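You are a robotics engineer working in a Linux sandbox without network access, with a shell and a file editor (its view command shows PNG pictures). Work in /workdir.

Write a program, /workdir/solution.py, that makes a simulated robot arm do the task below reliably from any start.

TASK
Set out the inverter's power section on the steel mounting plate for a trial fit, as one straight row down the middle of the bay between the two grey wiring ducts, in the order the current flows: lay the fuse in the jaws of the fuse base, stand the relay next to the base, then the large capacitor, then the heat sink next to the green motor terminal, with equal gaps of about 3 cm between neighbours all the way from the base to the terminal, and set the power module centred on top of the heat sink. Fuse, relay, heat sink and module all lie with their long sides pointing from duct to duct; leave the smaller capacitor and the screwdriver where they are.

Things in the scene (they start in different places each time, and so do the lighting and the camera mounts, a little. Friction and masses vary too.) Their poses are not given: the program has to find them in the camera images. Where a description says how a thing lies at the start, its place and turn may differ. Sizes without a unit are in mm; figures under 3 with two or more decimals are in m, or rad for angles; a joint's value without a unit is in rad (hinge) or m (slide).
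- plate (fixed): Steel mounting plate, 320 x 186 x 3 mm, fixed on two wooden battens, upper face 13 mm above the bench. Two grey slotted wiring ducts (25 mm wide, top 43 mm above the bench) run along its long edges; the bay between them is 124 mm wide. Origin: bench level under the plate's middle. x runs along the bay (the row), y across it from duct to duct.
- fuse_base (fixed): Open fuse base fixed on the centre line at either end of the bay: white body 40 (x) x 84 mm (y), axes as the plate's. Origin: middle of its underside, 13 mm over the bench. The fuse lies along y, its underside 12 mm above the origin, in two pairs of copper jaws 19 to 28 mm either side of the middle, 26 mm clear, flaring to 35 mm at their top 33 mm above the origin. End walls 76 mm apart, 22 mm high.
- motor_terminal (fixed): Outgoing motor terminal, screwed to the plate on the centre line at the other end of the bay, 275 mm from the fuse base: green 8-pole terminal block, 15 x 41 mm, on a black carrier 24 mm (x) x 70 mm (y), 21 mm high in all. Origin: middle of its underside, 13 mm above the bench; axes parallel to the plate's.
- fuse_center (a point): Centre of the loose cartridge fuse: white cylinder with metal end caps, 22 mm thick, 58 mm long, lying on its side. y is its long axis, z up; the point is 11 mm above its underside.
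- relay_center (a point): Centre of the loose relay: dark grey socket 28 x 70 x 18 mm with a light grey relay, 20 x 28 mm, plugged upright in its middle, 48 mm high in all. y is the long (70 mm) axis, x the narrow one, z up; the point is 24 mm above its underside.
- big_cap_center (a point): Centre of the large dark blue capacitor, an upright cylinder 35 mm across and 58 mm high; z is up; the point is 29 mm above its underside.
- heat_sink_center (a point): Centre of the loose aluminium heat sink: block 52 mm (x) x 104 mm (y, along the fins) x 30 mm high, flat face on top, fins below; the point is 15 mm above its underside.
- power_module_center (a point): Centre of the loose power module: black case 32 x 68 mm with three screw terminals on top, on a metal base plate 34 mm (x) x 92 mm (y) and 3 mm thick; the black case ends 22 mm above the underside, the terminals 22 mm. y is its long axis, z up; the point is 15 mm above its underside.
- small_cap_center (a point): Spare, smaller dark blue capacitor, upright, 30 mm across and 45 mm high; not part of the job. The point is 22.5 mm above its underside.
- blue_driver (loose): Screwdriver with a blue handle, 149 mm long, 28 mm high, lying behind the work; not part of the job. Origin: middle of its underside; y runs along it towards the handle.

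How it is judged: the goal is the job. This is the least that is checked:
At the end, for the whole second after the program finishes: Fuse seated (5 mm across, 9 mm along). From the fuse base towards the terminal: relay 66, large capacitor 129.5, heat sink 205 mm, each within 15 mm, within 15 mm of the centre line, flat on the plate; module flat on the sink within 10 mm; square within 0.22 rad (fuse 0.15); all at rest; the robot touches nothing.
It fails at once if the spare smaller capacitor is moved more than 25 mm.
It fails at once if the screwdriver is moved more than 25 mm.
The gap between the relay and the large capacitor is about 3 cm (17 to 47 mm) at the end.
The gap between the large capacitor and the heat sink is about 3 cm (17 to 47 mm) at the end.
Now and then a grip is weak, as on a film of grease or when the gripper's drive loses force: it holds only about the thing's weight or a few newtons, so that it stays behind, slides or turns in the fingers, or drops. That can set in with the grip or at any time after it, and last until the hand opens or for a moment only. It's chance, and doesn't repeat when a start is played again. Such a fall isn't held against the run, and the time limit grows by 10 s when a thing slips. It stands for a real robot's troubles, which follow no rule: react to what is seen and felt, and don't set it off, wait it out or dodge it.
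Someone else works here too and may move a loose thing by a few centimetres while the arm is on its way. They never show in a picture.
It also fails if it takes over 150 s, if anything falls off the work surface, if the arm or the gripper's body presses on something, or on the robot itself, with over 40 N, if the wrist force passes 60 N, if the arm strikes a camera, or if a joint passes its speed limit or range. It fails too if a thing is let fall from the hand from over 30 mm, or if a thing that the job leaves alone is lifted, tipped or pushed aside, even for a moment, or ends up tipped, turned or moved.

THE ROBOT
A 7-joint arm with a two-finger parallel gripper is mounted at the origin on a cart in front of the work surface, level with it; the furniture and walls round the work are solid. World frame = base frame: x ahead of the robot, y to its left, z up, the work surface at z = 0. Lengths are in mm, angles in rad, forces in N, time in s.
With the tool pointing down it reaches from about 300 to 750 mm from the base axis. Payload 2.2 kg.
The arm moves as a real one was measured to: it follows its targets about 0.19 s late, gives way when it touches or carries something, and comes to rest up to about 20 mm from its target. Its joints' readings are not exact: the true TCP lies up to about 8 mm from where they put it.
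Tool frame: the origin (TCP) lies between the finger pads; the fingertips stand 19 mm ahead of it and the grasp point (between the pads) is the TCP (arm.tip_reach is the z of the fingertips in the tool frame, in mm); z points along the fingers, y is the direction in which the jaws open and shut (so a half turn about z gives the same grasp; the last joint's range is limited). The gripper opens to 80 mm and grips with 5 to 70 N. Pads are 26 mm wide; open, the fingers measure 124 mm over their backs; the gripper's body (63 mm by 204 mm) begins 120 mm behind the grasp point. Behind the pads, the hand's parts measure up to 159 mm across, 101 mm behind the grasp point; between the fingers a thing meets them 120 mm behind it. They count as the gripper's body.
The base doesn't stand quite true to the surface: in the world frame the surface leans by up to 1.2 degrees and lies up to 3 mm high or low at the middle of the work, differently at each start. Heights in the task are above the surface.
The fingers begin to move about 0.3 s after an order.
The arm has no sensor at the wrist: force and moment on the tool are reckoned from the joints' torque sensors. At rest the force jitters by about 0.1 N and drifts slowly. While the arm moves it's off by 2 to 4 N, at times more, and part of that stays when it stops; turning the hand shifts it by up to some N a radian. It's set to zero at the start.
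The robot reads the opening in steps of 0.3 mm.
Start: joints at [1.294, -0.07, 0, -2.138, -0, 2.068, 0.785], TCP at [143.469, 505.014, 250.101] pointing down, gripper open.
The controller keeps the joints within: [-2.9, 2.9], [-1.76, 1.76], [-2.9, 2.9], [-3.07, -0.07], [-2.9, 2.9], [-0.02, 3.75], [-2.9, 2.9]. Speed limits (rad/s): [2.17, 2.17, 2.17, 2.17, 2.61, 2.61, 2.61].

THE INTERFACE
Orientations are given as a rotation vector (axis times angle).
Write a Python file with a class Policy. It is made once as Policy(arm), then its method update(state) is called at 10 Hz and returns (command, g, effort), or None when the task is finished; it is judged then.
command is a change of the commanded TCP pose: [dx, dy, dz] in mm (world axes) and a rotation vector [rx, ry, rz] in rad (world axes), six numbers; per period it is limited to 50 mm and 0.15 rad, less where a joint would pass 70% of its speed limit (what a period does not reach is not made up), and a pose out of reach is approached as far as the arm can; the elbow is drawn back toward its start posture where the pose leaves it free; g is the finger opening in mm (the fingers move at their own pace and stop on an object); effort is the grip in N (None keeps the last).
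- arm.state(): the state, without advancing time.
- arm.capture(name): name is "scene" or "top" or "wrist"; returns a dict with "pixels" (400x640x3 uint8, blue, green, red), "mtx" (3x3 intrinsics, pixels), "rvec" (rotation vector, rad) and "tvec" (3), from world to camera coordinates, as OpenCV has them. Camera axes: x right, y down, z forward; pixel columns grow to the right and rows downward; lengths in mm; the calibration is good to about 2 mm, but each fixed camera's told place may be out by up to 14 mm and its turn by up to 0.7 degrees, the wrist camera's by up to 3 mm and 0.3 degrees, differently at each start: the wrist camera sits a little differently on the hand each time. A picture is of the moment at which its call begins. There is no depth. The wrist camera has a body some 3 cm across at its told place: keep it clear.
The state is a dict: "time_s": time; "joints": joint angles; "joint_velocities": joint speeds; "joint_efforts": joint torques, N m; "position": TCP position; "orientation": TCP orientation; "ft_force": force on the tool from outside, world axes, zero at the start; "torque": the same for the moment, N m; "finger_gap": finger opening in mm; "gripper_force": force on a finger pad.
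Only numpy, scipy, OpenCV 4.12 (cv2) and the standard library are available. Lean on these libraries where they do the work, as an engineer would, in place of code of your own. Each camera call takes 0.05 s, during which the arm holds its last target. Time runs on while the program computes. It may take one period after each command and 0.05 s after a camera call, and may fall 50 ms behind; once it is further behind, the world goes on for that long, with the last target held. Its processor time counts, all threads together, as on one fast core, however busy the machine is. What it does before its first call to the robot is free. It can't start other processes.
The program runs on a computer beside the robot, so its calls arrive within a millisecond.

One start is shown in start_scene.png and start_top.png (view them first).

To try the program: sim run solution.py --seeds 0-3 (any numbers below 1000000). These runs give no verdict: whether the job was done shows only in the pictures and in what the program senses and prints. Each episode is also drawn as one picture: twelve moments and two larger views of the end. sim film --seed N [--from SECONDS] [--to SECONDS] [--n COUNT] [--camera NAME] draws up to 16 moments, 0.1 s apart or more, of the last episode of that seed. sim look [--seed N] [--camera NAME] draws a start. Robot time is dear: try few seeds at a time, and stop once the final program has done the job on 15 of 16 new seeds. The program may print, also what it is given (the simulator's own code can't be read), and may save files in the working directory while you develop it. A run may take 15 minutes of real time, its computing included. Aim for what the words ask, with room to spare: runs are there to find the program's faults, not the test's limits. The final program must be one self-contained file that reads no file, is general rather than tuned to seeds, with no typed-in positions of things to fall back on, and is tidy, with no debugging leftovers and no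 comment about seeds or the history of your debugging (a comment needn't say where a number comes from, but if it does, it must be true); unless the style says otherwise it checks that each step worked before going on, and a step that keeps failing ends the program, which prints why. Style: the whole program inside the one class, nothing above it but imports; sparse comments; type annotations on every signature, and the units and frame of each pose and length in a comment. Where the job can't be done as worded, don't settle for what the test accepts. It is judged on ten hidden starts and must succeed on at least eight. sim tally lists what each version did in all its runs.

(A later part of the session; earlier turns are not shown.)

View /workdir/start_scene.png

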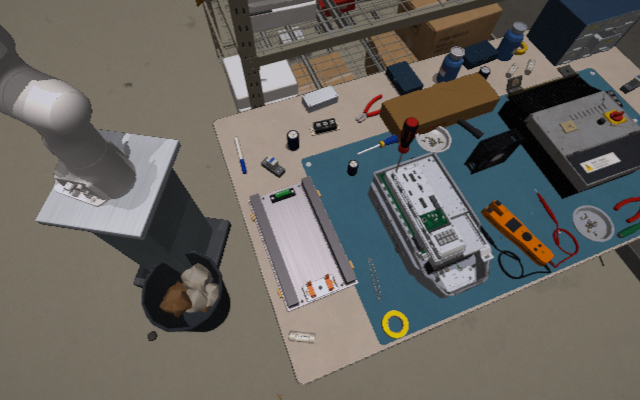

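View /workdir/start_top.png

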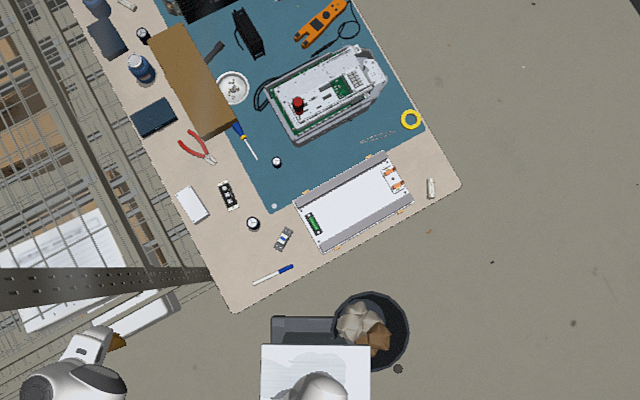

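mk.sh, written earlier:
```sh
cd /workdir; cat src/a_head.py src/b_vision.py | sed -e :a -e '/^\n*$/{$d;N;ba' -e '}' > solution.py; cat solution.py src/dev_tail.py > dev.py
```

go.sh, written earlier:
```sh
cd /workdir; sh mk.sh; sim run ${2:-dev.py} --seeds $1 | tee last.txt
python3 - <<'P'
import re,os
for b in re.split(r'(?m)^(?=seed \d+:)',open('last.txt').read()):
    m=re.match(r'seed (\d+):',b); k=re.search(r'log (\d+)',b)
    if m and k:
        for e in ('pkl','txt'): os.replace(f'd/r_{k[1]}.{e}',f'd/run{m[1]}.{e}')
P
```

```bash
cd /workdir && cat src/a_head.py
```

```bash
cd /workdir && cat src/b_vision.py; cat src/dev_tail.py; cat go.sh mk.sh ed.py
```

```text
from itertools import permutations, product
from typing import Any, Generator, Optional, Sequence

import cv2
import numpy as np
from scipy.linalg import null_space
from scipy.spatial.transform import Rotation


class Policy:
    """Sets out the inverter's power section in one row on the mounting plate.

    Lengths are in mm, angles in rad, forces in N. A pose is a 4x4 matrix into the world frame
    unless noted; a step is a world shift and a world rotation vector. A part's own frame has its
    origin in the middle of its underside, y along it and z up. The plate's frame has its origin
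    under the middle of the fuse base, on the plate's face, with x towards the motor terminal. The
    bench's frame has its origin at its front left corner, with x along its left edge and y to the left.
    """

    # Solid boxes: centre x, centre y, size x, size y, bottom, top; mm, each thing's own frame.
    BOXES = {
        "fuse": [(0, 0, 22, 58, 0, 22)],
        "relay": [(0, 0, 28, 70, 0, 18), (0, 0, 20, 28, 18, 48)],
        "sink": [(0, 0, 52, 104, 0, 30)],
        "capacitor": [(0, 0, 35, 35, 0, 58)],
        "module": [(0, 0, 34, 92, 0, 3), (0, 0, 32, 68, 3, 22)],
        "spare": [(0, 0, 30, 30, 0, 45)],
        "plate": [(137.5, 0, 320, 186, -3, 0), (137.5, -74.5, 310, 25, 0, 30), (137.5, 74.5, 310, 25, 0, 30),
                  (0, 0, 40, 84, 0, 8), (0, -39.5, 30, 3, 8, 22), (0, 39.5, 30, 3, 8, 22),
                  *((x, y, 4, 9, 12, 33) for x in (-16, 16) for y in (-23.5, 23.5)),
                  (275, 0, 24, 70, 0, 6), (275, 0, 15, 41, 6, 21)],
    }
    # Where each part goes: x and z in mm, plate frame. The sink is laid before the taller
    # capacitor, which would leave no room for the fingers beside it.
    ROW = {"fuse": (0, 12), "relay": (66, 0), "sink": (205, 0), "module": (205, 30), "capacitor": (129.5, 0)}
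    PALE = ("fuse", "sink")
    ROW_LENGTH = 275  # mm, fuse base to terminal
    PLATE_HEIGHT = 13  # mm above the bench
    # Height of the fingertips in a grasp: mm above the part's underside.
    GRIP_HEIGHT = {"fuse": 3, "relay": 23, "sink": 6, "module": 5, "capacitor": 29}
    GRIP_FORCE = 50  # N
    OPEN = 80  # mm between the fingers
    TIP = 19  # mm, z of the fingertips in the tool frame
    # A finger's sections: z, half width in x, thickness in y; mm, tool frame.
    FINGER = [(19, 13, 3), (0, 14, 13), (-24, 14, 23), (-68, 16, 35), (-101, 17, 40)]
    # Points on the gripper's body, the wrist camera and the last joint's housing: mm, tool frame.
    BODY = np.array([*product((-32, 32), range(-102, 103, 34), (-120, -180)),
                     *product((63, 99), (-20, 16), (-148, -184)), *product((-45, 45), (-45, 45), (-370,))], float)
    FINGER_OUTLINE = [(-13, 40, -25), (-13, 40, 19), (13, 40, 19)]  # an open pad's edge; mm, tool frame
    REACH = (300, 790)  # mm from the base axis: where things are looked for
    CLUTTER = 745  # mm from the base axis: beyond it a leaning hand could meet what else is on the bench
    HOVER = 120  # mm, TCP above the bench when the empty hand travels
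    BENCH_WIDTH = 790  # mm
    SHELF = 26  # mm, y in the bench's frame that the robot keeps within: shelving stands just beyond
    FOREARM = (-88, -105, -293)  # mm, where the forearm bulges; tool frame of a hand facing away from the base
    # The arm's give: springs at the TCP (N/m, N m/rad), springs (N m/rad) and friction (N m) at the joints.
    TOOL_SPRING = np.diag([400, 400, 400, 15, 15, 15])
    JOINT_SPRING = np.diag([40, 30, 50, 25, 35, 25, 10])
    FRICTION = np.array([1.1, 1.15, 1.3, 0.95, 0.93, 1.05, 0.5])
    # Modified Denavit-Hartenberg links: a (mm), d (mm), sine of the twist. The last ends at the TCP.
    LINKS = [(0, 333, 0), (0, 0, -1), (0, 316, 1), (82.5, 0, 1), (-82.5, 384, -1), (0, 0, 1), (88, 293.3, 1)]
    # Lowest and highest joint angles for planned moves, rad.
    LIMITS = np.array([[-2.7, -1.6, -2.7, -2.95, -1.9, 0.2, -2.75], [2.7, 1.6, 2.7, -0.75, 1.9, 3.0, 2.75]])
    PER_SI = np.array([1000, 1000, 1000, 1, 1, 1])  # a step in mm and rad over one in m and rad

    def __init__(self, arm: Any) -> None:
        self.models = self.build_models()
        self.probes = self.build_probes()
        self.arm = arm
        self.state = arm.state()
        self.camera_shift = np.zeros(3)  # mm, wrist camera frame
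        self.things: dict[str, np.ndarray] = {}  # last seen poses
        self.bench = np.eye(4)
        self.beside_shelf = False
        self.vacated: list[np.ndarray] = []  # world points, mm, where parts lay at first
        self.placed: set[str] = set()
        self.closed = self.holding = False
        self.opening = float(self.OPEN)
        self.commanded = self.tool()
        self.trail = [self.tool()] * 5  # the latest wanted TCP poses
        self.bias = np.zeros(6)  # step that makes up for the arm's sag
        self.job = self.run()

    def update(self, state: dict) -> Optional[tuple[np.ndarray, float, float]]:
        self.state = state
        step = next(self.job, None)
        return None if step is None else (step, self.opening, self.GRIP_FORCE)

    # ------------------------------------------------------------ the job

    def run(self) -> Generator:
        self.calibrate_wrist()
        tries = dict.fromkeys(self.ROW, 0)
        try:
            self.overview()
            yield from self.swing_in()
            while len(self.placed) < len(self.ROW):
                name = self.next_part()
                tries[name] += 1
                if tries[name] > 5:
                    raise RuntimeError(f"the {name} is not in place after five tries")
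                try:
                    yield from self.transfer(name)
                except RuntimeError as trouble:
                    self.report(name, str(trouble))
                    yield from self.let_go()
                if len(self.placed) == len(self.ROW):
                    yield from self.inspect_row()
        except RuntimeError as trouble:
            print(f"Stopped: {trouble}.")
        else:
            print("Done: all five parts are seen in place.")

    def report(self, name: str, trouble: str) -> None:
        print(f"{self.state['time_s']:.0f} s, {name}: {trouble}.")

    def overview(self) -> None:
        """Rough poses from the top camera. What it shows too faintly is left to the wrist camera."""
        view = self.view("top")
        self.things["plate"] = self.find_plate(view)
        middle = self.apply(self.things["plate"], np.array([self.ROW_LENGTH / 2, 0, -self.PLATE_HEIGHT]))
        self.bench = self.find_bench(view, middle)
        options = [pose for _, pose in self.candidates(view, "capacitor", [self.pose(*middle)], 520)]
        fits = [{name: self.best_fit(view, name, [pose], 6) for name in ("capacitor", "spare")} for pose in options]
        pairs = [(a["capacitor"], b["spare"]) for a, b in permutations(fits, 2)
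                 if self.distance(a["capacitor"][1], b["spare"][1]) > 30]
        large, small = max(pairs, key=lambda pair: pair[0][0] + pair[1][0])
        self.things.update(capacitor=large[1], spare=small[1])
        for name in ("module", "relay", "sink", "fuse"):
            score, pose = self.best_fit(view, name, self.turns(self.pose(*middle), np.pi), 520)
            if score > (0.45 if name == "fuse" else 0.5):
                self.things[name] = pose
        self.vacated = [pose[:3, 3] for name, pose in self.things.items() if name in self.ROW]

    def swing_in(self) -> Generator:
        """Swing to the bench close to the base, clear of the shelving, and take a first close look."""
        x, y, z = self.state["position"]
        lookout = self.lookouts()[0]
        start, end = self.heading((x, y)), self.heading(lookout[:3, 3])
        radius = self.REACH[0] + 45
        for azimuth in (start - 0.1, end):
            yield from self.move(self.down(radius * np.cos(azimuth), radius * np.sin(azimuth), z, azimuth))
        self.beside_shelf = True
        yield from self.move(lookout)
        yield from self.wait(3)
        view = self.view()
        rough = self.things["plate"]
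        if not self.track_plate(view, 45, 0.05):
            raise RuntimeError("the plate is not where the top camera saw it")
        correction = self.things["plate"] @ np.linalg.inv(rough)
        self.bench = correction @ self.bench
        for name in self.things.keys() - {"plate"}:
            self.things[name] = correction @ self.things[name]
        for name in sorted(self.things.keys() - {"plate"}):
            self.track(view, name, 15, 0.55)

    def next_part(self) -> str:
        """The first part still to be laid that the fingers have room to take."""
        todo = [name for name in self.ROW if name not in self.placed and (name != "module" or "sink" in self.placed)]
        return max(todo, key=lambda name: min(self.plan_grasp(name)[0], 5) if name in self.things else 5)

    def goal(self, name: str) -> np.ndarray:
        x, z = self.ROW[name]
        if name == "module":
            return self.things["sink"] @ self.pose(z=z)
        return self.things["plate"] @ self.pose(x, 0, z)

    def transfer(self, name: str) -> Generator:
        yield from self.look_at(name)
        if self.is_tipped(name):
            yield from self.stand_up(name)
            return
        held = yield from self.pick(name)
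        yield from self.place(name, held)
        view = self.view()
        self.track_plate(view)
        self.check(view, name)

    def look_at(self, name: str) -> Generator:
        """Hover over a part and find it and its neighbours afresh."""
        for _ in range(2):
            if name not in self.things:
                yield from self.search(name)
            yield from self.travel(self.drawn_back(self.plan_grasp(name)[1]))
            view = self.view()
            if self.track(view, name, 70):
                break
            del self.things[name]
        else:
            raise RuntimeError("not where it seemed to be")
        for other in sorted(self.things.keys() - self.placed - {"plate", name}):
            if self.distance(self.things[other], self.things[name]) < 160:
                self.track(view, other, 50, 0.62)

    def pick(self, name: str) -> Generator:
        """Close in on a part by sight and grip it. Returns its pose in the tool frame."""
        *_, width, _, _, top = self.BOXES[name][-1]
        for attempt in range(5):
            _, grasp, opening = self.plan_grasp(name)
            ready = grasp @ self.pose(z=self.GRIP_HEIGHT[name] - top - 14)
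            miss = self.step_between(self.trail[-1], ready)
            aside, askew = np.linalg.norm(miss[:2]), np.linalg.norm(miss[3:])
            if aside > 14 or askew > 0.25:
                yield from self.travel(self.drawn_back(grasp))
            self.opening = opening
            yield from self.wait(int(abs(self.state["finger_gap"] - opening) / 12))
            yield from self.move(ready, 200, guard=True)
            if attempt and aside < 5 and askew < 0.1:
                yield from self.settle(1.5, 8)
                return (yield from self.grip(name, grasp, width))
            yield from self.settle(2.5, 6)
            if not self.track(self.view(), name, 60):
                raise RuntimeError("lost from sight under the hand")
        raise RuntimeError("could not line up the fingers")

    def grip(self, name: str, grasp: np.ndarray, width: float) -> Generator:
        """Go in to the grasp and close on `width` mm. Returns the part's pose in the tool frame."""
        yield from self.move(grasp, 70, guard=True)
        yield from self.settle(1.5, 4)
        if self.distance(self.tool(), grasp) > 9:
            raise RuntimeError("the hand met something on the way in")
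        self.opening = width - 15
        self.closed = True
        yield from self.wait(4)
        for _ in range(10):
            gap = self.state["finger_gap"]
            yield from self.wait(1)
            if gap - self.state["finger_gap"] < 0.4:
                break
        pose = self.things.pop(name)
        if abs(self.state["finger_gap"] - width) > 8:
            raise RuntimeError(f"the fingers closed to {self.state['finger_gap']:.0f} mm, not {width} mm")
        self.holding = True
        return np.linalg.inv(self.tool()) @ pose

    def place(self, name: str, held: np.ndarray) -> Generator:
        """Carry a part, whose pose in the tool frame is `held`, to its goal and set it down by sight."""
        yield from self.carry(name, held, self.release_pose(name, held))
        standoff = self.pose(z=27 if name == "fuse" else 15)
        for attempt in range(3):
            for tolerance, periods in ((3.0, 7), (1.2, 12)):
                view = self.view()
                held = self.track_held(view, name, held)
                self.things[name] = view["tool"] @ held
                self.track_plate(view)
                del self.things[name]
                target = self.release_pose(name, held)
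                if np.linalg.norm((target - self.tool())[:2, 3]) > 6:
                    yield from self.move(self.pose(z=self.trail[-1][2, 3] - target[2, 3]) @ target, 120)
                    yield from self.settle(3.0, 6)
                yield from self.move(standoff @ target, 120, guard=True)
                yield from self.settle(tolerance, periods)
            # A part that still hangs askew is pressed on until it pivots flat between the pads.
            askew = self.centre(name, target @ held)[2] - self.centre(name, self.goal(name))[2]
            yield from self.move(self.pose(z=-max(askew, 2)) @ target, 50, guard=True)
            yield from self.settle(2.0, 4)
            held = self.track_held(self.view(), name, held)
            if attempt == 2 or self.state["position"][2] - self.release_pose(name, held)[2, 3] < 7:
                break
            self.report(name, "caught on something above its place")
            yield from self.move(standoff @ self.tool())
            yield from self.wait(3)
        self.things[name] = self.tool() @ held
        self.hold_height()
        yield from self.let_go()

    def release_pose(self, name: str, held: np.ndarray) -> np.ndarray:
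        """The TCP pose that rests a held part on its goal, leaning as far as is safe to undo its tilt."""
        x, y, z = held[:3, 2]
        pitch = np.clip(np.arctan2(x, -z), -0.12, 0.22)
        roll = 0 if name == "fuse" else np.clip(-np.arctan2(y, -z), -0.35, 0.35)
        tool = self.down(0, 0, 0, 0) @ self.pose(pitch=pitch, roll=roll)
        skew = 0 if name == "capacitor" else self.wrap(self.heading((tool @ held)[:3, 0]) - np.pi / 2, np.pi)
        tool = self.pose(yaw=self.row_yaw() - skew) @ tool
        goal = self.goal(name)
        lowest = self.apply(tool @ held, self.models[name][:, :3])[:, 2].min()
        tool[:3, 3] = goal[:3, 3] - np.r_[self.centre(name, tool @ held)[:2], lowest]
        return tool

    def carry(self, name: str, held: np.ndarray, target: np.ndarray) -> Generator:
        """Take a part to above the target, no higher than what lies on the way demands."""
< truncated lines 282-475 >
...(spot)), 230, self.row_yaw())
                                @ self.pose(-25), 25) for spot in spots]
        return sorted(poses[:2], key=lambda pose: self.distance(pose, self.trail[-1])) + poses[2:]

    def hand_points(self, opening: float) -> np.ndarray:
        """Points on the fingers, the gripper's body and the camera: mm, tool frame."""
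        depth, _, thickness = np.array(self.FINGER[::-1]).T
        fingers = [(x, side * (opening / 2 + share * max(np.interp(z, depth, thickness), 7)), z)
                   for z in range(self.TIP, -100, -10) for x in (-13, 0, 13) for side in (-1, 1) for share in (0, 1)]
        return np.vstack([fingers, self.BODY])

    def shelf_overlap(self, tool: np.ndarray) -> float:
        """How far (mm) the hand or the forearm reaches into the shelving's space at a TCP pose."""
        arm = tool @ self.pose(yaw=self.heading(tool[:3, 1]) + np.pi / 2 - self.heading(tool[:3, 3]))
        points = np.vstack([self.apply(tool, self.BODY), self.apply(arm, np.array(self.FOREARM))])
        return float(((points - self.bench[:3, 3]) @ self.bench[:3, 1]).max() - self.SHELF)

    def off_shelf(self, tool: np.ndarray, margin: float = 0) -> np.ndarray:
        """A TCP pose, shifted if need be to keep `margin` mm out of the shelving's space."""
        return self.shifted(tool, np.r_[-max(self.shelf_overlap(tool) + margin, 0) * self.bench[:3, 1], 0, 0, 0])

    def lean_from_shelf(self, grasp: np.ndarray, opening: float) -> tuple[np.ndarray, float]:
        """A grasp tilted just clear of the shelving, raised so that no fingertip dips, and the tilt."""
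        for lean in np.arange(0, 0.5, 0.02):
            tilted = self.shifted(grasp, np.r_[0, 0, 0, lean * self.bench[:3, 0]])
            tilted[:3, 3] += 8 * (grasp - tilted)[:3, 2]
            if self.shelf_overlap(tilted) <= 0:
                break
        tilted[2, 3] += max(np.abs(tilted - grasp)[2, :2] @ (13, opening / 2) - 2, 0)
        return tilted, lean

    def gaps(self, name: str, points: np.ndarray) -> np.ndarray:
        """Distance in mm from each world point to a thing, negative inside it."""
        low, high = self.bounds(name)
        out = np.abs(self.apply(np.linalg.inv(self.things[name]), points)[:, None] - (low + high) / 2)
        if name in ("capacitor", "spare"):
            out[..., 0], out[..., 1] = np.hypot(out[..., 0], out[..., 1]), 0
        out -= (high - low) / 2
        return (np.linalg.norm(np.maximum(out, 0), axis=2) + np.minimum(out.max(2), 0)).min(1)

    def clearance(self, points: np.ndarray, ignored: str) -> float:
        low = points[points[:, 2] < max(110, points[:, 2].min() + 1)]
        return min(self.gaps(name, low).min() for name in self.things if name != ignored)

    def plan_grasp(self, name: str) -> tuple[float, np.ndarray, float]:
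        """The room round the fingers (mm), the TCP pose and the opening (mm) of the best grasp."""
        pose = self.things[name].copy()
        if name == "fuse":
            axis = pose[:3, 1]
            pose = self.pose(*self.centre(name, pose), self.heading(axis) - np.pi / 2, 0, np.arcsin(axis[2]))
            pose = self.things[name] = pose @ self.pose(z=-11)
        if pose[2, 2] > 0.992 or self.is_tipped(name):
            pose = self.pose(*self.centre(name, pose), self.heading(pose[:3, 1]) - np.pi / 2)
            pose[2, 3] -= self.BOXES[name][-1][5] / 2
        turns = np.array([0, np.pi])
        yaw_now = self.angles(self.trail[-1])[0]
        if name == "capacitor":
            turns = yaw_now - self.heading(pose[:3, 1]) + np.arange(16) * np.pi / 8
        options = []
        for margin in (4, 6, 8, 11):
            opening = self.BOXES[name][-1][2] + 2 * margin
            points = self.hand_points(opening)
            for turn in turns:
                grasp = pose @ self.down(0, 0, self.GRIP_HEIGHT[name] + self.TIP, np.pi / 2 + turn)
                grasp, lean = self.lean_from_shelf(grasp, opening)
                room = min(margin - 10 * lean, self.clearance(self.apply(grasp, points), name))
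                yaw = self.angles(grasp)[0]
                cost = abs(yaw - yaw_now) + 0.7 * abs(yaw - self.row_yaw()) + 20 * lean
                cost += 100 * (abs(yaw - self.heading(grasp[:3, 3]) - np.pi / 4) > 2.45)
                options.append((room - 1.5 * cost, room, grasp, opening))
        return max(options, key=lambda option: option[0])[1:]

    # ------------------------------------------------------------ motion

    def tool(self) -> np.ndarray:
        return self.shifted(np.eye(4), np.r_[self.state["position"], self.state["orientation"]])

    def kinematics(self, joints: np.ndarray) -> tuple[np.ndarray, np.ndarray]:
        """The TCP pose and its Jacobian (m and rad, world axes)."""
        frame, frames = np.eye(4), []
        for (a, d, s), cos, sin in zip(self.LINKS, np.cos(joints), np.sin(joints)):
            c = 1 - abs(s)
            frame = frame @ np.array([[cos, -sin, 0, a], [sin * c, cos * c, -s, -s * d],
                                      [sin * s, cos * s, c, c * d], [0, 0, 0, 1]])
            frames.append(frame)
        axes, origins = np.array(frames)[:, :3, 2], np.array(frames)[:, :3, 3]
        return frame @ self.pose(yaw=-np.pi / 4), np.c_[np.cross(axes, origins[-1] - origins) / 1000, axes].T

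    def can_follow(self, poses: Sequence[np.ndarray]) -> bool:
        """Whether the arm can pass through the TCP poses within its limits, its wrist never straight."""
        joints = np.array(self.state["joints"], float)
        for (start, end), share in product(zip([self.trail[-1], *poses], poses), np.linspace(0.1, 1, 10)):
            wanted = self.between(start, end, share)
            for _ in range(2):
                tool, jacobian = self.kinematics(joints)
                inverse = np.linalg.pinv(jacobian)
                joints += inverse @ (self.step_between(tool, wanted) / self.PER_SI)
                joints -= 0.3 * (np.eye(7) - inverse @ jacobian)[:, 2] * joints[2]
                if (joints < self.LIMITS[0]).any() or (joints > self.LIMITS[1]).any():
                    return False
        return True

    def tick(self, wanted: np.ndarray) -> Generator:
        """Command one period, making up for joint friction and sag."""
        self.trail = self.trail[1:] + [wanted]
        joints = self.state["joints"]
        jacobian = self.kinematics(joints)[1]
        inverse = np.linalg.pinv(jacobian)
        to_joints = inverse / self.PER_SI
        error = self.step_between(self.tool(), self.trail[-4])
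        calm = 1 / (1 + (np.abs(to_joints @ self.step_between(self.trail[0], wanted)).max() / 0.08) ** 2)
        elbow_drift = -0.088 * (np.eye(7) - inverse @ jacobian)[:, 2] * joints[2]
        motion = to_joints @ self.step_between(self.trail[-2], wanted) + elbow_drift
        push = np.clip(0.85 * np.tanh(motion / 0.001) + 0.6 * calm * np.tanh(to_joints @ error / 0.006), -1.2, 1.2)
        bound = np.array([5, 5, 5, 0.02, 0.02, 0.02])
        self.bias = np.clip(self.bias + 0.15 * calm * np.clip(error, -bound, bound), -4 * bound, 4 * bound)
        spring = jacobian.T @ self.TOOL_SPRING @ jacobian + self.JOINT_SPRING
        lead = self.bias + jacobian @ np.linalg.solve(spring, self.FRICTION * push) * self.PER_SI
        step = self.step_between(self.commanded, self.shifted(wanted, lead))
        step /= max(1, np.linalg.norm(step[:3]) / 48, np.linalg.norm(step[3:]) / 0.145,
                    np.abs(to_joints @ step).max() / 0.125)
        self.commanded = self.shifted(self.commanded, step)
        yield step
        if self.holding and self.state["finger_gap"] < self.opening + 2:
            raise RuntimeError("slipped out of the fingers")

    def wait(self, periods: int) -> Generator:
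        for _ in range(periods):
            yield from self.tick(self.trail[-1])

    def hold_height(self) -> None:
        self.trail = [self.pose(z=self.state["position"][2] - self.trail[-1][2, 3]) @ self.trail[-1]] * 5

    def settle(self, tolerance: float, periods: int = 12) -> Generator:
        """Wait until the TCP has stayed within `tolerance` mm of the wanted pose."""
        close = 0
        for _ in range(periods):
            yield from self.wait(1)
            error = self.step_between(self.tool(), self.trail[-1])
            close = close + 1 if np.linalg.norm(error * (1, 1, 0.6, 30, 30, 50)) < tolerance else 0
            if close == 2:
                return

    def angles(self, pose: np.ndarray) -> np.ndarray:
        """The hand's yaw, pitch and roll away from pointing down; the yaw as the last joint can reach it."""
        angles = Rotation.from_matrix(pose[:3, :3] * (1, -1, -1)).as_euler("ZYX")
        middle = self.heading(pose[:3, 3]) + np.pi / 4
        angles[0] = middle + self.wrap(angles[0] - middle)
        return angles

    def between(self, start: np.ndarray, end: np.ndarray, share: float) -> np.ndarray:
        a, b = (np.r_[pose[:3, 3], self.angles(pose) + (0, 0, np.pi)] for pose in (start, end))
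        return self.pose(*(a + share * (b - a)))

    def move(self, end: np.ndarray, speed: float = 380, guard: bool = False) -> Generator:
        """Go straight to a pose at up to `speed` mm/s. A guarded move stops where it comes down on something."""
        start = self.trail[-1]
        length = self.distance(start, end)
        turn = np.linalg.norm((self.angles(end) - self.angles(start)) * (1, 2, 2))
        count = int(max(15 * length / speed, 13 * turn, 0.8 * np.sqrt(length))) + 1
        load = self.state["ft_force"]
        for u in np.arange(1, count + 1) / count:
            wanted = self.between(start, end, u * u * (3 - 2 * u))
            yield from self.tick(self.off_shelf(wanted) if self.beside_shelf else wanted)
            force = self.state["ft_force"]
            if guard and force[2] - load[2] > 13:
                self.hold_height()
                return
            if np.linalg.norm(force) > max(25, np.linalg.norm(load) + 12):
                self.trail = [self.tool()] * 5
                raise RuntimeError("the arm ran into something")

    def travel(self, end: np.ndarray) -> Generator:
        """Take the empty hand to a pose at or above its travelling height."""
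        rise = self.HOVER - self.height(self.trail[-1])
        if rise > 10:
            yield from self.move(self.pose(z=rise) @ self.trail[-1])
        self.opening = float(self.OPEN)
        yield from self.move(end)
        yield from self.wait(3)

    # ------------------------------------------------------------ tracking

    def turns(self, pose: np.ndarray, sweep: float, pitch: float = np.pi / 20) -> list[np.ndarray]:
        """A pose turned about the vertical through its origin, over `sweep` rad in all."""
        count = round(sweep / 2 / pitch)
        return [self.shifted(pose, np.array([0, 0, 0, 0, 0, i * pitch])) for i in range(-count, count + 1)]

    def candidates(self, view: dict, name: str, starts: Sequence[np.ndarray], radius: float,
                   spread: Sequence[float] = (9, 9, 1, 0.002, 0.002, 0.2)) -> list[tuple[float, np.ndarray]]:
        """Fitted poses with their support, within `radius` mm of the starts. A wide search keeps
        to the bench and off other things."""
        shifts = self.disc(radius, 1.9 + radius / 220)
        if radius > 20:
            points = shifts + np.r_[starts[0][:2, 3], self.centre(name, starts[0])[2]]
            x, y, _ = self.apply(np.linalg.inv(self.bench), points).T
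            reach = np.linalg.norm(points, axis=1)
            free = np.minimum.reduce([x, -y, y + self.BENCH_WIDTH]) > 12
            free &= (self.REACH[0] < reach) & (reach < self.REACH[1])
            for other in self.things.keys() - {name}:
                free[free] = self.gaps(other, points[free]) > 2
            shifts = shifts[free] if free.any() else shifts
        poses = self.scan(view, name, starts, shifts, 8 if radius > 100 else 3)
        poses = [self.refine(view, name, pose, spread) for pose in poses]
        return [(self.support(view, name, pose), pose) for pose in poses]

    def best_fit(self, *query: Any) -> tuple[float, np.ndarray]:
        return max(self.candidates(*query), key=lambda item: item[0])

    def track(self, view: dict, name: str, radius: float, needed: float = 0.42) -> bool:
        """Update a thing's pose if it is seen with the support needed; it may have moved by `radius` mm."""
        last = self.things[name]
        tilt = 0.003 if last[2, 2] > 0.999 else 0.05
        spread = (9, 9, 1.5, tilt, tilt, 0.2)
        sweep = 0 if name in ("capacitor", "spare") and last[2, 2] > 0.99 else np.pi
        score, pose = self.best_fit(view, name, self.turns(last, min(sweep, 0.3)), 12, spread)
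        if score < 0.7 and radius > 20:
            moved = self.best_fit(view, name, self.turns(last, sweep), radius, spread)
            if moved[0] > max(score + 0.05, 0.5):
                score, pose = moved
        if score > needed:
            self.things[name] = pose
        return score > needed

    def track_plate(self, view: dict, radius: float = 10, sweep: float = 0) -> bool:
        """Update the plate's pose, and with it those of the parts laid on it."""
        last = self.things["plate"]
        starts = self.turns(last, sweep, 0.008)
        if sweep:
            starts = [self.pose(z=z) @ start for start in starts for z in (-8, 0, 8)]
        pose = self.scan(view, "plate", starts, self.disc(radius, 1.5), 1)[0]
        tilt = 0.01 if sweep else 0.001
        pose = self.refine(view, "plate", pose, (9, 9, 9, tilt, tilt, 0.02), (5, 4, 3, 3, 2, 2, 1.5))
        if self.support(view, "plate", pose) < 0.25:
            return False
        for name in self.placed:
            self.things[name] = pose @ np.linalg.inv(last) @ self.things[name]
        self.things["plate"] = pose
        return True

    def track_held(self, view: dict, name: str, held: np.ndarray) -> np.ndarray:
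        """A held part's pose in the tool frame, in case the pads have squared it or it has slid or turned."""
        tool = view["tool"]
        axes = tool[:3, :3]
        roll = -np.arctan2(held[1, 2], np.hypot(held[0, 2], held[2, 2]))
        squared = self.pose(z=10, roll=roll) @ self.pose(z=-10) @ held
        options = [(0.1, self.refine(view, name, tool @ start, (1, 1, 0.3, 0.02, 0.004, 0.01), axes=axes))
                   for start in (held, squared)]
        starts = [tool @ self.pose(pitch=turn) @ start for turn in np.arange(-1.2, 1.21, 0.15)
                  for start in ((held, squared) if abs(roll) > 0.1 else (held,))]
        options += [(0.0, self.refine(view, name, pose, (5, 1, 5, 0.02, 0.1, 0.01), axes=axes))
                    for pose in self.scan(view, name, starts, self.disc(24, 2)[:, [0, 2, 1]] @ axes.T, 4)]
        _, pose = max(options, key=lambda option: option[0] + self.support(view, name, option[1]))
        return np.linalg.inv(tool) @ pose
```

```text
    # ------------------------------------------------------------ geometry

    @staticmethod
    def pose(x: float = 0, y: float = 0, z: float = 0, yaw: float = 0,
             pitch: float = 0, roll: float = 0) -> np.ndarray:
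        out = np.eye(4)
        out[:3, :3] = Rotation.from_euler("ZYX", [yaw, pitch, roll]).as_matrix()
        out[:3, 3] = x, y, z
        return out

    def down(self, x: float, y: float, z: float, yaw: float) -> np.ndarray:
        return self.pose(x, y, z, yaw, 0, np.pi)

    @staticmethod
    def distance(a: np.ndarray, b: np.ndarray) -> float:
        return float(np.linalg.norm(a[:3, 3] - b[:3, 3]))

    @staticmethod
    def shifted(pose: np.ndarray, step: np.ndarray) -> np.ndarray:
        out = np.eye(4)
        out[:3, :3] = cv2.Rodrigues(np.array(step[3:], float))[0] @ pose[:3, :3]
        out[:3, 3] = pose[:3, 3] + step[:3]
        return out

    @staticmethod
    def step_between(start: np.ndarray, end: np.ndarray) -> np.ndarray:
        turn = Rotation.from_matrix(end[:3, :3] @ start[:3, :3].T).as_rotvec()
        return np.r_[end[:3, 3] - start[:3, 3], turn]

    @staticmethod
    def apply(pose: np.ndarray, points: np.ndarray) -> np.ndarray:
        return points @ pose[:3, :3].T + pose[:3, 3]

    @staticmethod
    def heading(vector: Sequence[float]) -> float:
        return float(np.arctan2(vector[1], vector[0]))

    @staticmethod
    def wrap(angle: float, period: float = 2 * np.pi) -> float:
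        return (angle + period / 2) % period - period / 2

    # ------------------------------------------------------------ edge models
    # One row per edge sample, in the thing's frame: point (mm), tangent, the normals of
    # the two faces that meet there, and a flag for edges that show only as an outline.

    @staticmethod
    def box_edges(box: Sequence[float], pitch: float) -> np.ndarray:
        x, y, width, length, bottom, top = box
        centre = np.array([x, y, (bottom + top) / 2])
        half = np.array([width, length, top - bottom]) / 2
        axes, rows = np.eye(3), []
        for a, sb, sc in product(range(3), (-1, 1), (-1, 1)):
            b, c = (a + 1) % 3, (a + 2) % 3
            first, second = sb * axes[b], sc * axes[c]
            if top == bottom:
                if first[2] + second[2] <= 0:
                    continue
                normals = np.r_[axes[2], axes[2]]
            else:
                normals = np.r_[first, second]
            count = int(round(2 * half[a] / pitch))
            for i in range(count):
                along = ((2 * i + 1) / count - 1) * axes[a]
                rows.append(np.r_[centre + half * (along + first + second), axes[a], normals, 0])
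        return np.array(rows).reshape(-1, 13)

    @staticmethod
    def ring_edges(centre: Sequence[float], axis: Sequence[float], radius: float,
                   kind: str) -> np.ndarray:
        """kind: "rim" of a cylinder, "disc" drawn on a face, or "band" round a side."""
        u, v = null_space([axis]).T
        rows = []
        for angle in np.linspace(0, 2 * np.pi, max(8, int(2 * radius)), endpoint=False):
            out = np.cos(angle) * u + np.sin(angle) * v
            rows.append(np.r_[centre + radius * out, np.cross(axis, out),
                              axis if kind == "disc" else out, out if kind == "band" else axis, 0])
        return np.array(rows)

    def cylinder_edges(self, centre: Sequence[float], axis: Sequence[float], radius: float,
                       length: float) -> np.ndarray:
        axis = np.array(axis, float)
        u, v = null_space([axis]).T
        rows = [self.ring_edges(centre + s * axis * length / 2, s * axis, radius, "rim") for s in (-1, 1)]
        for angle in np.arange(24) * np.pi / 12:
            before, out, after = (np.cos(angle + d) * u + np.sin(angle + d) * v
                                  for d in (-np.pi / 24, 0, np.pi / 24))
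            rows += [np.r_[centre + radius * out + s * axis, axis, before, after, 1]
                     for s in np.arange(2 - length / 2, length / 2, 3)]
        return np.vstack(rows)

    def build_models(self) -> dict[str, np.ndarray]:
        up, along, signs = (0, 0, 1), (0, 1, 0), list(product((-1, 1), repeat=2))
        parts = {name: [self.box_edges(box, 8 if box[2] > 200 else 3) for box in self.BOXES[name]]
                 for name in ("relay", "sink", "module", "plate")}
        block = parts["sink"][0]
        between_fins = (block[:, 2] < 1) & (block[:, 3] > 0)
        parts["sink"] = [block[~between_fins]]
        parts["sink"] += [self.ring_edges((21 * a, 46 * b, 30), up, 2.1, "disc") for a, b in signs]
        parts["relay"] += [self.box_edges((0, 0, 16, 8, 50, 50), 2)]
        parts["relay"] += [self.ring_edges((6.5 * a, 25 * b, 19), up, 2.7, "disc") for a, b in signs]
        parts["module"] += [self.box_edges((0, y, 12, 12, 22, 22), 4) for y in (-20, 0, 20)]
        parts["fuse"] = [self.cylinder_edges((0, 0, 11), along, 11, 58)]
        parts["fuse"] += [self.ring_edges((0, y, 11), along, 11, "band") for y in (-16, 16)]
        for name, radius, height in (("capacitor", 17.5, 58), ("spare", 15, 45)):
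            parts[name] = [self.cylinder_edges((0, 0, height / 2), up, radius, height),
                           self.ring_edges((0, 0, height), up, 0.77 * radius, "disc")]
        parts["plate"] += [self.box_edges((0, y, 31, 12, 12, 12), 2) for y in (-23.5, 23.5)]
        screws = [(137.5 + 150 * a, 54 * b, 1, 3.5) for a, b in signs]
        screws += [(0, 0, 9, 4.5), (0, -33.5, 13, 3), (0, 33.5, 13, 3), (275, -28, 8, 4), (275, 28, 8, 4)]
        parts["plate"] += [self.ring_edges(screw[:3], up, screw[3], "disc") for screw in screws]
        parts["fingers"] = []
        for side in (-1, 1):
            outline = np.array(self.FINGER_OUTLINE) * (1, side, 1)
            for a, b in zip(outline, outline[1:]):
                length = np.linalg.norm(b - a)
                parts["fingers"] += [np.r_[a + (b - a) * s / length, (b - a) / length, 0, 0, -1, 0, 0, -1, 0]
                                     for s in np.arange(2, length - 1)]
        return {name: np.vstack(rows) for name, rows in parts.items()}

    @staticmethod
    def build_probes() -> dict[str, np.ndarray]:
        """Rows of two points (mm, the thing's frame) and colour weights by which the first outdoes the second."""
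        white, cool, bright, blue = (0, -35, 35), (0, -18, 18), (1.5, 0, 0), (0, -2, 3)
        rows = {name: [] for name in ("fuse", "relay", "sink", "module", "capacitor", "spare")}
        for a, b in product((-1, 1), repeat=2):
            rows["fuse"] += [(5 * a, y * b, 14, 18 * a, y * b, 11, *white) for y in (4, 12, 22)]
            rows["fuse"] += [(2 * a, (y - 17) * b, 14, 4 * a, y * b, 11, *white) for y in (37, 41)]
            rows["sink"] += [(20 * a, y * b, 30, 34 * a, y * b, 30, *cool) for y in (10, 36)]
            rows["sink"] += [(10 * a, 46 * b, 30, 10 * a, 60 * b, 30, *cool),
                             (4 * a, 20 * b, 30, 42 * a, 20 * b, 20, *cool)]
            rows["relay"] += [(3 * a, 0, 50, 5 * a, 10 * b, 48, *blue), (3 * a, 0, 50, 8 * a, 31 * b, 18, *blue),
                              (5 * a, 10 * b, 48, 3 * a, 31 * b, 18, 3, 0, 0)]
            rows["module"] += [(2 * a, y * b, 22, 11 * a, (y + 9) * b, 22, *bright) for y in (1, 20)]
            for name, r, z in (("capacitor", 11, 58), ("spare", 9.5, 45)):
                rows[name] += [(5 * a, 5 * b, z, r * a, r * b, z, *bright)]
        return {name: np.array(pairs, float) for name, pairs in rows.items()}

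    def bounds(self, name: str) -> tuple[np.ndarray, np.ndarray]:
        """Low and high corners of each of a thing's boxes: mm, its own frame."""
        b = np.array(self.BOXES[name], float)
        return np.c_[b[:, :2] - b[:, 2:4] / 2, b[:, 4]], np.c_[b[:, :2] + b[:, 2:4] / 2, b[:, 5]]

    def centre(self, name: str, pose: np.ndarray) -> np.ndarray:
        return self.apply(pose, np.array([0, 0, self.BOXES[name][-1][5] / 2]))

    # ------------------------------------------------------------ vision

    def view(self, camera: str = "wrist", mask_fingers: bool = True) -> dict:
        """A picture with its projection (world mm to pixels) and its map of edge directions."""
        state = self.arm.state()
        shot = self.arm.capture(camera)
        tool = self.shifted(np.eye(4), np.r_[state["position"], state["orientation"]])
        to_camera = self.shifted(np.eye(4), np.r_[np.ravel(shot["tvec"]), np.ravel(shot["rvec"])])
        if camera == "wrist":
            to_camera[:3, 3] += self.camera_shift
        view = {"pixels": shot["pixels"], "to_camera": to_camera, "tool": tool,
                "matrix": shot["mtx"] @ to_camera[:3], "eye": np.linalg.inv(to_camera)[:3, 3]}
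        clear = np.zeros(shot["pixels"].shape[:2], np.uint8)
        clear[3:-3, 3:-3] = 1
        if camera == "wrist" and mask_fingers:
            for side in (-1, 1):
                finger = [(s * half, side * (state["finger_gap"] / 2 + y), z)
                          for z, half, thick in self.FINGER for s in (-1, 1) for y in (-1.5, thick + 1.5)]
                outline = self.project(view, self.apply(tool, np.array(finger)))
                cv2.fillConvexPoly(clear, cv2.convexHull(outline.round().astype(np.int32)), 0)
        # Edges of log brightness and of hue keep their strength inside the arm's shadow.
        log = cv2.log(cv2.GaussianBlur(shot["pixels"].astype(np.float32), (0, 0), 0.7) + 12)
        mixed = cv2.transform(log, np.array([[0.33, 0.34, 0.33], [0, -1, 1], [0.7, -0.35, -0.35]]))
        gx, gy = (cv2.Scharr(mixed, -1, *d, scale=1 / 32) for d in ((1, 0), (0, 1)))
        xx, yy, xy = (cv2.transform(p, np.ones((1, 3))) for p in (gx * gx, gy * gy, gx * gy))
        size = np.sqrt(xx + yy) + 1e-6
        view["tensor"] = cv2.merge([xx, yy, xy, cv2.exp(mixed[..., 0])])
        scale = clear / (size * (size + 0.018))
        view["edges"] = cv2.merge([(xx - yy) * scale, 2 * xy * scale])
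        view["soft"] = cv2.GaussianBlur(view["edges"], (0, 0), 1.0)
        view["colour"] = cv2.GaussianBlur(mixed, (0, 0), 1.2) if camera == "wrist" else mixed
        view["clear"] = clear
        return view

    @staticmethod
    def project(view: dict, points: np.ndarray) -> np.ndarray:
        image = points @ view["matrix"][:, :3].T + view["matrix"][:, 3]
        return image[..., :2] / np.maximum(image[..., 2:], 1)

    @staticmethod
    def unproject(view: dict, pixels: np.ndarray, height: float) -> np.ndarray:
        """World points (mm) seen at the pixels, at world z = height."""
        rays = np.c_[pixels, np.ones(len(pixels))] @ np.linalg.inv(view["matrix"][:, :3]).T
        return view["eye"] + rays * (height - view["eye"][2]) / rays[:, 2:]

    @staticmethod
    def sample(image: np.ndarray, pixels: np.ndarray) -> np.ndarray:
        grid = pixels.astype(np.float32).reshape(len(pixels), -1, 2)
        return cv2.remap(image, grid, None, cv2.INTER_LINEAR).reshape(pixels.shape[:-1] + image.shape[2:])

    def calibrate_wrist(self) -> None:
        """Correct the wrist camera's place from where it sees the open fingers."""
        view = self.view(mask_fingers=False)
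        pose = self.scan(view, "fingers", [view["tool"]], self.disc(8, 1), 1)[0]
        pose = self.refine(view, "fingers", pose, (3, 3, 2, 1e-4, 1e-4, 0.004))
        if self.support(view, "fingers", pose) > 0.6:
            self.camera_shift = view["to_camera"][:3, :3] @ (pose - view["tool"])[:3, 3]

    def hidden_by(self, name: str, pose: np.ndarray, points: np.ndarray, eye: np.ndarray) -> np.ndarray:
        """Which world points the thing's boxes hide from the eye."""
        inverse = np.linalg.inv(pose)
        start = self.apply(inverse, points)[:, None]
        ray = self.apply(inverse, eye) - start + 1e-9
        low, high = self.bounds(name)
        a, b = (low + 0.3 - start) / ray, (high - 0.3 - start) / ray
        return (np.maximum(np.minimum(a, b).max(2), 0) < np.maximum(a, b).min(2)).any(1)

    def visible(self, view: dict, name: str, pose: np.ndarray, alone: bool = False
                ) -> tuple[np.ndarray, np.ndarray, np.ndarray, float]:
        """Edge samples that show: world points, pixels, image normals, and their share of
        those that would show if nothing else were in the way."""
        model = self.models[name]
        sight = self.apply(np.linalg.inv(pose), view["eye"]) - model[:, :3]
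        first, second = (sight * model[:, 6:9]).sum(1) > 0, (sight * model[:, 9:12]).sum(1) > 0
        model = model[np.where(model[:, 12] > 0, first ^ second, first | second)]
        points = self.apply(pose, model[:, :3])
        keep = np.ones(len(points), bool)
        if len(self.BOXES.get(name, ())) > 1:
            keep = ~self.hidden_by(name, pose, points, view["eye"])
        total = keep.sum()
        pixels = self.project(view, points)
        if not alone:
            keep &= self.sample(view["clear"], pixels) > 0
            for other, where in self.things.items():
                if other != name and ("plate" in (name, other) or np.linalg.norm((where - pose)[:3, 3]) < 130):
                    keep &= ~self.hidden_by(other, where, points, view["eye"])
        points, pixels = points[keep], pixels[keep]
        tangent = self.project(view, points + model[keep, 3:6] @ pose[:3, :3].T) - pixels
        normals = tangent[:, ::-1] * (1, -1) / (np.linalg.norm(tangent, axis=1, keepdims=True) + 1e-9)
        return points, pixels, normals, keep.sum() / total

    @staticmethod
    def doubled(normals: np.ndarray) -> np.ndarray:
        x, y = normals.T
        return np.c_[x * x - y * y, 2 * x * y].astype(np.float32)

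    def support(self, view: dict, name: str, pose: np.ndarray) -> float:
        """How well the picture's edges and colours bear out a pose, from 0 to 1."""
        _, pixels, normals, share = self.visible(view, name, pose)
        if len(pixels) < 15:
            return 0.0
        score = edges = (self.sample(view["edges"], pixels) * self.doubled(normals)).sum(1).mean()
        if name in self.probes:
            ends = self.project(view, self.apply(pose, self.probes[name][:, :6].reshape(-1, 2, 3)))
            clear = self.sample(view["clear"], ends) > 0
            score = 0.6 * edges + 0.4 * self.contrast(view, name, ends, clear.all(1))
            if name in self.PALE:
                # Among the plate's fittings a pale part may not stand out, but it is all of one hue.
                if self.over_plate(pose):
                    score = max(score, edges)
                if clear[:, 0].any():
                    score -= 3 * max(self.sample(view["colour"], ends[clear[:, 0], 0])[:, 1].std() - 0.03, 0)
        return float(score * min(1, share / 0.5) ** 0.5)

    def over_plate(self, pose: np.ndarray) -> bool:
        x, y, width, length = self.BOXES["plate"][0][:4]
        spot = (np.linalg.inv(self.things["plate"]) @ pose)[:2, 3]
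        return bool((np.abs(spot - (x, y)) < (width / 2, length / 2)).all())

    def contrast(self, view: dict, name: str, ends: np.ndarray, used: np.ndarray) -> np.ndarray:
        """Mean verdict, at most 1, of the used colour probes, whose ends lie at the given pixels."""
        colours = self.sample(view["colour"], ends)
        weights = self.probes[name][:, 6:].astype(np.float32)
        lead = np.einsum("...pc,pc->...p", colours[..., 0, :] - colours[..., 1, :], weights)
        share = used / max(used.sum(), 3)
        if name not in self.PALE:
            return np.clip(lead, -1, 1) @ share
        # A pale part is slightly cooler than the bench, and warmer than the plate or the mat.
        return np.abs((np.clip(lead, -1, 1) - np.clip(lead - 4.5, 0, 1)) @ share)

    def refine(self, view: dict, name: str, start: np.ndarray, spread: Sequence[float],
               reaches: Sequence[float] = (3, 2, 1.5, 1.5), axes: np.ndarray = np.eye(3)) -> np.ndarray:
        """Pull the model's edges onto the picture's edges, searching `reaches` pixels each round.
        spread: how far the pose may be from start, in mm along and rad about `axes`."""
        basis = np.kron(np.eye(2), axes)
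        pose, prior = start, basis / np.square(spread) @ basis.T
        for reach in reaches:
            lhs, rhs = prior.copy(), prior @ self.step_between(pose, start)
            offsets = np.arange(-reach - 0.5, reach + 0.6, 0.5)
            points, pixels, normals, _ = self.visible(view, name, pose)
            if len(points) < 15:
                break
            nx, ny = normals.T
            tensor = self.sample(view["tensor"], pixels[:, None] + offsets[:, None] * normals[:, None])
            across = np.maximum(np.einsum("nkc,nc->nk", tensor[..., :3], np.c_[nx * nx, ny * ny, 2 * nx * ny]), 0)
            aligned = (across / (tensor[..., 0] + tensor[..., 1] + 1e-9))[:, 1:-1] ** 3
            size = np.sqrt(across) * tensor[..., 3] / tensor[..., 3].mean(1, keepdims=True)
            left, mid, right = size[:, :-2], size[:, 1:-1], size[:, 2:]
            merit = ((mid >= left) & (mid > right)) * aligned * mid ** 2 / (mid ** 2 + 0.02 ** 2)
            merit = merit / (1 + (2 * offsets[1:-1] / reach) ** 2)
            best = np.arange(len(points)), merit.argmax(1)
            peak = offsets[1:-1] + 0.25 * (right - left) / np.maximum(2 * mid - left - right, 1e-6)
            matrix = view["matrix"]
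            depth = points @ matrix[2, :3] + matrix[2, 3]
            pull = normals @ matrix[:2, :3] - (normals * pixels).sum(1)[:, None] * matrix[2, :3]
            pull /= depth[:, None]
            jacobian = np.c_[pull, np.cross(points - pose[:3, 3], pull)]
            weighted = jacobian.T * merit[best]
            lhs += weighted @ jacobian
            rhs += weighted @ peak[best]
            pose = self.shifted(pose, np.linalg.solve(lhs, rhs))
        return pose

    def scan(self, view: dict, name: str, starts: Sequence[np.ndarray], shifts: np.ndarray,
             count: int) -> list[np.ndarray]:
        """The best few distinct poses among every start moved by every shift (world mm)."""
        moves = (shifts @ view["matrix"][:, :3].T).astype(np.float32)
        found = []
        for start in starts:
            points, _, normals, _ = self.visible(view, name, start, alone=True)
            pick = np.linspace(0, len(points) - 1, min(len(points), 72)).astype(int)
            base = self.apply(view["matrix"], points[pick]).astype(np.float32)
            u, v, w = (moves[:, None, i] + base[:, i] for i in range(3))
            edges = cv2.remap(view["soft"], u / w, v / w, cv2.INTER_NEAREST)
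            scores = edges.reshape(len(shifts), -1) @ self.doubled(normals[pick]).ravel() / len(pick)
            kept = len(scores) // (3 if name == "fuse" else 12)
            likely = np.argpartition(-scores, kept)[:kept + 1]
            scores, places = scores[likely], shifts[likely]
            if name in self.probes:
                ends = self.apply(view["matrix"], self.apply(start, self.probes[name][:, :6].reshape(-1, 2, 3)))
                ends = ends.astype(np.float32) + moves[likely, None, None]
                scores = scores + 0.4 * self.contrast(view, name, ends[..., :2] / ends[..., 2:], np.ones(ends.shape[1]))
            for _ in range(count if len(starts) == 1 else 2):
                best = scores.argmax()
                found.append((scores[best], self.shifted(start, np.r_[places[best], 0, 0, 0])))
                scores[np.abs(places - places[best]).max(1) < 8] = -np.inf
        chosen = []
        for _, pose in sorted(found, key=lambda item: -item[0]):
            if all(np.abs(pose - other)[:3, 3].max() > 6 or np.abs(pose - other)[:3, :3].max() > 0.3
                   for other in chosen):
                chosen.append(pose)
            if len(chosen) == count:
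                break
        return chosen

    @staticmethod
    def disc(radius: float, pitch: float) -> np.ndarray:
        """Level shifts on a grid, mm."""
        line = np.arange(-(radius // pitch), radius // pitch + 1) * pitch
        grid = np.stack(np.meshgrid(line, line, [0.0]), -1).reshape(-1, 3)
        return grid[np.linalg.norm(grid, axis=1) <= radius]

    def find_plate(self, view: dict) -> np.ndarray:
        """The plate's pose, from copper jaws and a green terminal the right distance apart."""
        colour = view["colour"] - np.median(view["colour"][::4, ::4], axis=(0, 1))
        red, blue = colour[..., 1], colour[..., 2]
        spots = []
        for mask in (red > 0.25, (red < -0.3) & (blue < 0.08)):
            mask = cv2.dilate(mask.astype(np.uint8), cv2.getStructuringElement(cv2.MORPH_ELLIPSE, (17, 17)))
            points = self.unproject(view, cv2.connectedComponentsWithStats(mask)[3][1:], 30)
            spots.append(points[np.linalg.norm(points, axis=1) < self.REACH[1]])
        found = []
        for base, terminal in product(*spots):
            if abs(np.linalg.norm(terminal - base) - self.ROW_LENGTH) < 30:
                yaws = self.heading(terminal - base) + np.arange(-0.15, 0.15, 0.015)
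                starts = [self.pose(*terminal[:2], 13, yaw) @ self.pose(-self.ROW_LENGTH) for yaw in yaws]
                pose = self.scan(view, "plate", starts, self.disc(14, 2), 1)[0]
                pose = self.refine(view, "plate", pose, (9, 9, 0.1, 1e-4, 1e-4, 0.1), (2, 1.5, 1.5))
                found.append((self.support(view, "plate", pose), pose))
        score, pose = max(found, key=lambda item: item[0], default=(0, None))
        if score < 0.25:
            raise RuntimeError("the top camera shows no mounting plate")
        return pose

    def find_bench(self, view: dict, middle: np.ndarray) -> np.ndarray:
        """The bench's pose: the rectangle round the plate's middle that is lighter than what lies outside it."""
        tone = view["colour"][..., 0] + view["colour"][..., 2]

        def edge(frame: np.ndarray, xs: np.ndarray, ys: np.ndarray) -> tuple[float, float]:
            points = self.apply(frame, np.stack(np.meshgrid(xs, ys, [0.0]), -1)[:, :, 0])
            strip = self.sample(tone, self.project(view, points))
            drop = np.clip(strip[:-4] - strip[4:], -0.3, 0.3)
            evenness = drop.mean(1) - 0.5 * drop.std(1)
            return evenness.max(), ys[2 + evenness.argmax()]

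        options = []
        for frame in self.turns(self.pose(*middle, self.row_yaw()), 0.7, 0.008):
            depth = np.linspace(-90, 90, 40)
            right_score, right = edge(frame, depth, -np.arange(220.0, 540, 2))
            left_score, left = edge(frame, depth, right + self.BENCH_WIDTH + np.arange(-24, 25, 2))
            beside = np.r_[np.arange(right + 15, -180, 5), np.arange(180, left - 15, 5)]
            front_score, front = edge(frame @ self.pose(yaw=np.pi / 2), beside, np.arange(80.0, 240, 2))
            options.append((left_score + right_score + front_score, frame @ self.pose(-front, left)))
        return max(options, key=lambda option: option[0])[1]


import pickle as _pk, time as _tm
_Base=Policy
def _s(T): return f"{T[:3,3].round(1).tolist()} {Rotation.from_matrix(T[:3,:3]).as_euler('ZYX').round(3).tolist()}"
class _Arm:
    def __init__(s,a): s.a=a; s.ims=[]
    def state(s): s.st=s.a.state(); return s.st
    def capture(s,n):
        c=s.a.capture(n); s.ims.append((s.st,{n:c})); return c
class Policy(_Base):
    def __init__(s,arm):
        s.L=[]; s.E=[]; s.Q=[]; super().__init__(_Arm(arm))
    def ev(s,*a): s.E.append('%.1f v%d '%(s.state['time_s'],len(s.arm.ims)-1)+' '.join(str(x) for x in a))
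    def candidates(s,v,n,st,r,*a):
        o=super().candidates(v,n,st,r,*a); b=max(o,key=lambda i:i[0])
        s.ev('fit',n,int(r),'%.2f'%b[0],_s(b[1]),'d',(b[1]-st[0])[:3,3].round(1).tolist(),'h %.1f'%s.height(b[1])); s.Q.append((len(s.arm.ims)-1,n,r,b,dict(s.things),(st,a))); return o
    def track_plate(s,v,*a):
        o=super().track_plate(v,*a); T=s.things['plate']; s.ev('plate',o,'%.2f'%s.support(v,'plate',T),_s(T)); s.Q.append((len(s.arm.ims)-1,'plate',0,(0,T),dict(s.things),None)); return o
    def track_held(s,v,n,h):
        o=super().track_held(v,n,h); T=v['tool']@o; s.ev('held',n,'%.2f'%s.support(v,n,T),_s(o),'was',_s(h)); s.Q.append((len(s.arm.ims)-1,n,-1,(0,T),dict(s.things),h)); return o
    def grip(s,n,g,w):
        s.ev('GRIP',n,'open',s.opening,'room %.1f'%s.clearance(s.apply(g,s.hand_points(s.opening)),n)); o=yield from super().grip(n,g,w); s.ev('gripped',s.state['finger_gap'],s.state['gripper_force'],s.step_between(g,s.tool()).round(2).tolist(),s.state['ft_force'].round(1)); return o
    def let_go(s):
        s.ev('LETGO',s.step_between(s.trail[-1],s.tool()).round(2).tolist(),s.state['ft_force'].round(1)); yield from super().let_go()
    def dump(s):
        k='%d'%(abs(s.arm.ims[1][1]['top']['tvec'][0])*1e4)
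        _pk.dump((s.L,s.arm.ims,s.Q,s.camera_shift),open(f'/workdir/d/r_{k}.pkl','wb')); open(f'/workdir/d/r_{k}.txt','w').write('\n'.join(s.E)+'\n'); return k
    def update(s,st):
        try: o=super().update(st)
        except Exception:
            import traceback; print(traceback.format_exc()); o=None
        s.L.append((st,s.trail[-1],s.opening,s.holding,s.bias))
        if o is None: print('log',s.dump())
        elif len(s.L)%100==0:
            k=s.dump()
            if len(s.L)==100: print('log',k)
        return o
cd /workdir; sh mk.sh; sim run ${2:-dev.py} --seeds $1 | tee last.txt
python3 - <<'P'
import re,os
for b in re.split(r'(?m)^(?=seed \d+:)',open('last.txt').read()):
    m=re.match(r'seed (\d+):',b); k=re.search(r'log (\d+)',b)
    if m and k:
        for e in ('pkl','txt'): os.replace(f'd/r_{k[1]}.{e}',f'd/run{m[1]}.{e}')
P
cd /workdir; cat src/a_head.py src/b_vision.py | sed -e :a -e '/^\n*$/{$d;N;ba' -e '}' > solution.py; cat solution.py src/dev_tail.py > dev.py
def edit(f,*pairs):
    s=open(f).read()
    for a,b in pairs:
        assert s.count(a)==1,(s.count(a),a)
        s=s.replace(a,b)
    open(f,'w').write(s)
def method(f,name,text):
    import re
    s=open(f).read(); a=s.index('    def '+name+'(')
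    m=re.search(r'\n\n(?=    (def |@|# ---))|\n\n\Z',s[a:]); s=s[:a]+text.strip('\n')+s[a+m.start():]; open(f,'w').write(s)
H,V='src/a_head.py','src/b_vision.py'
```

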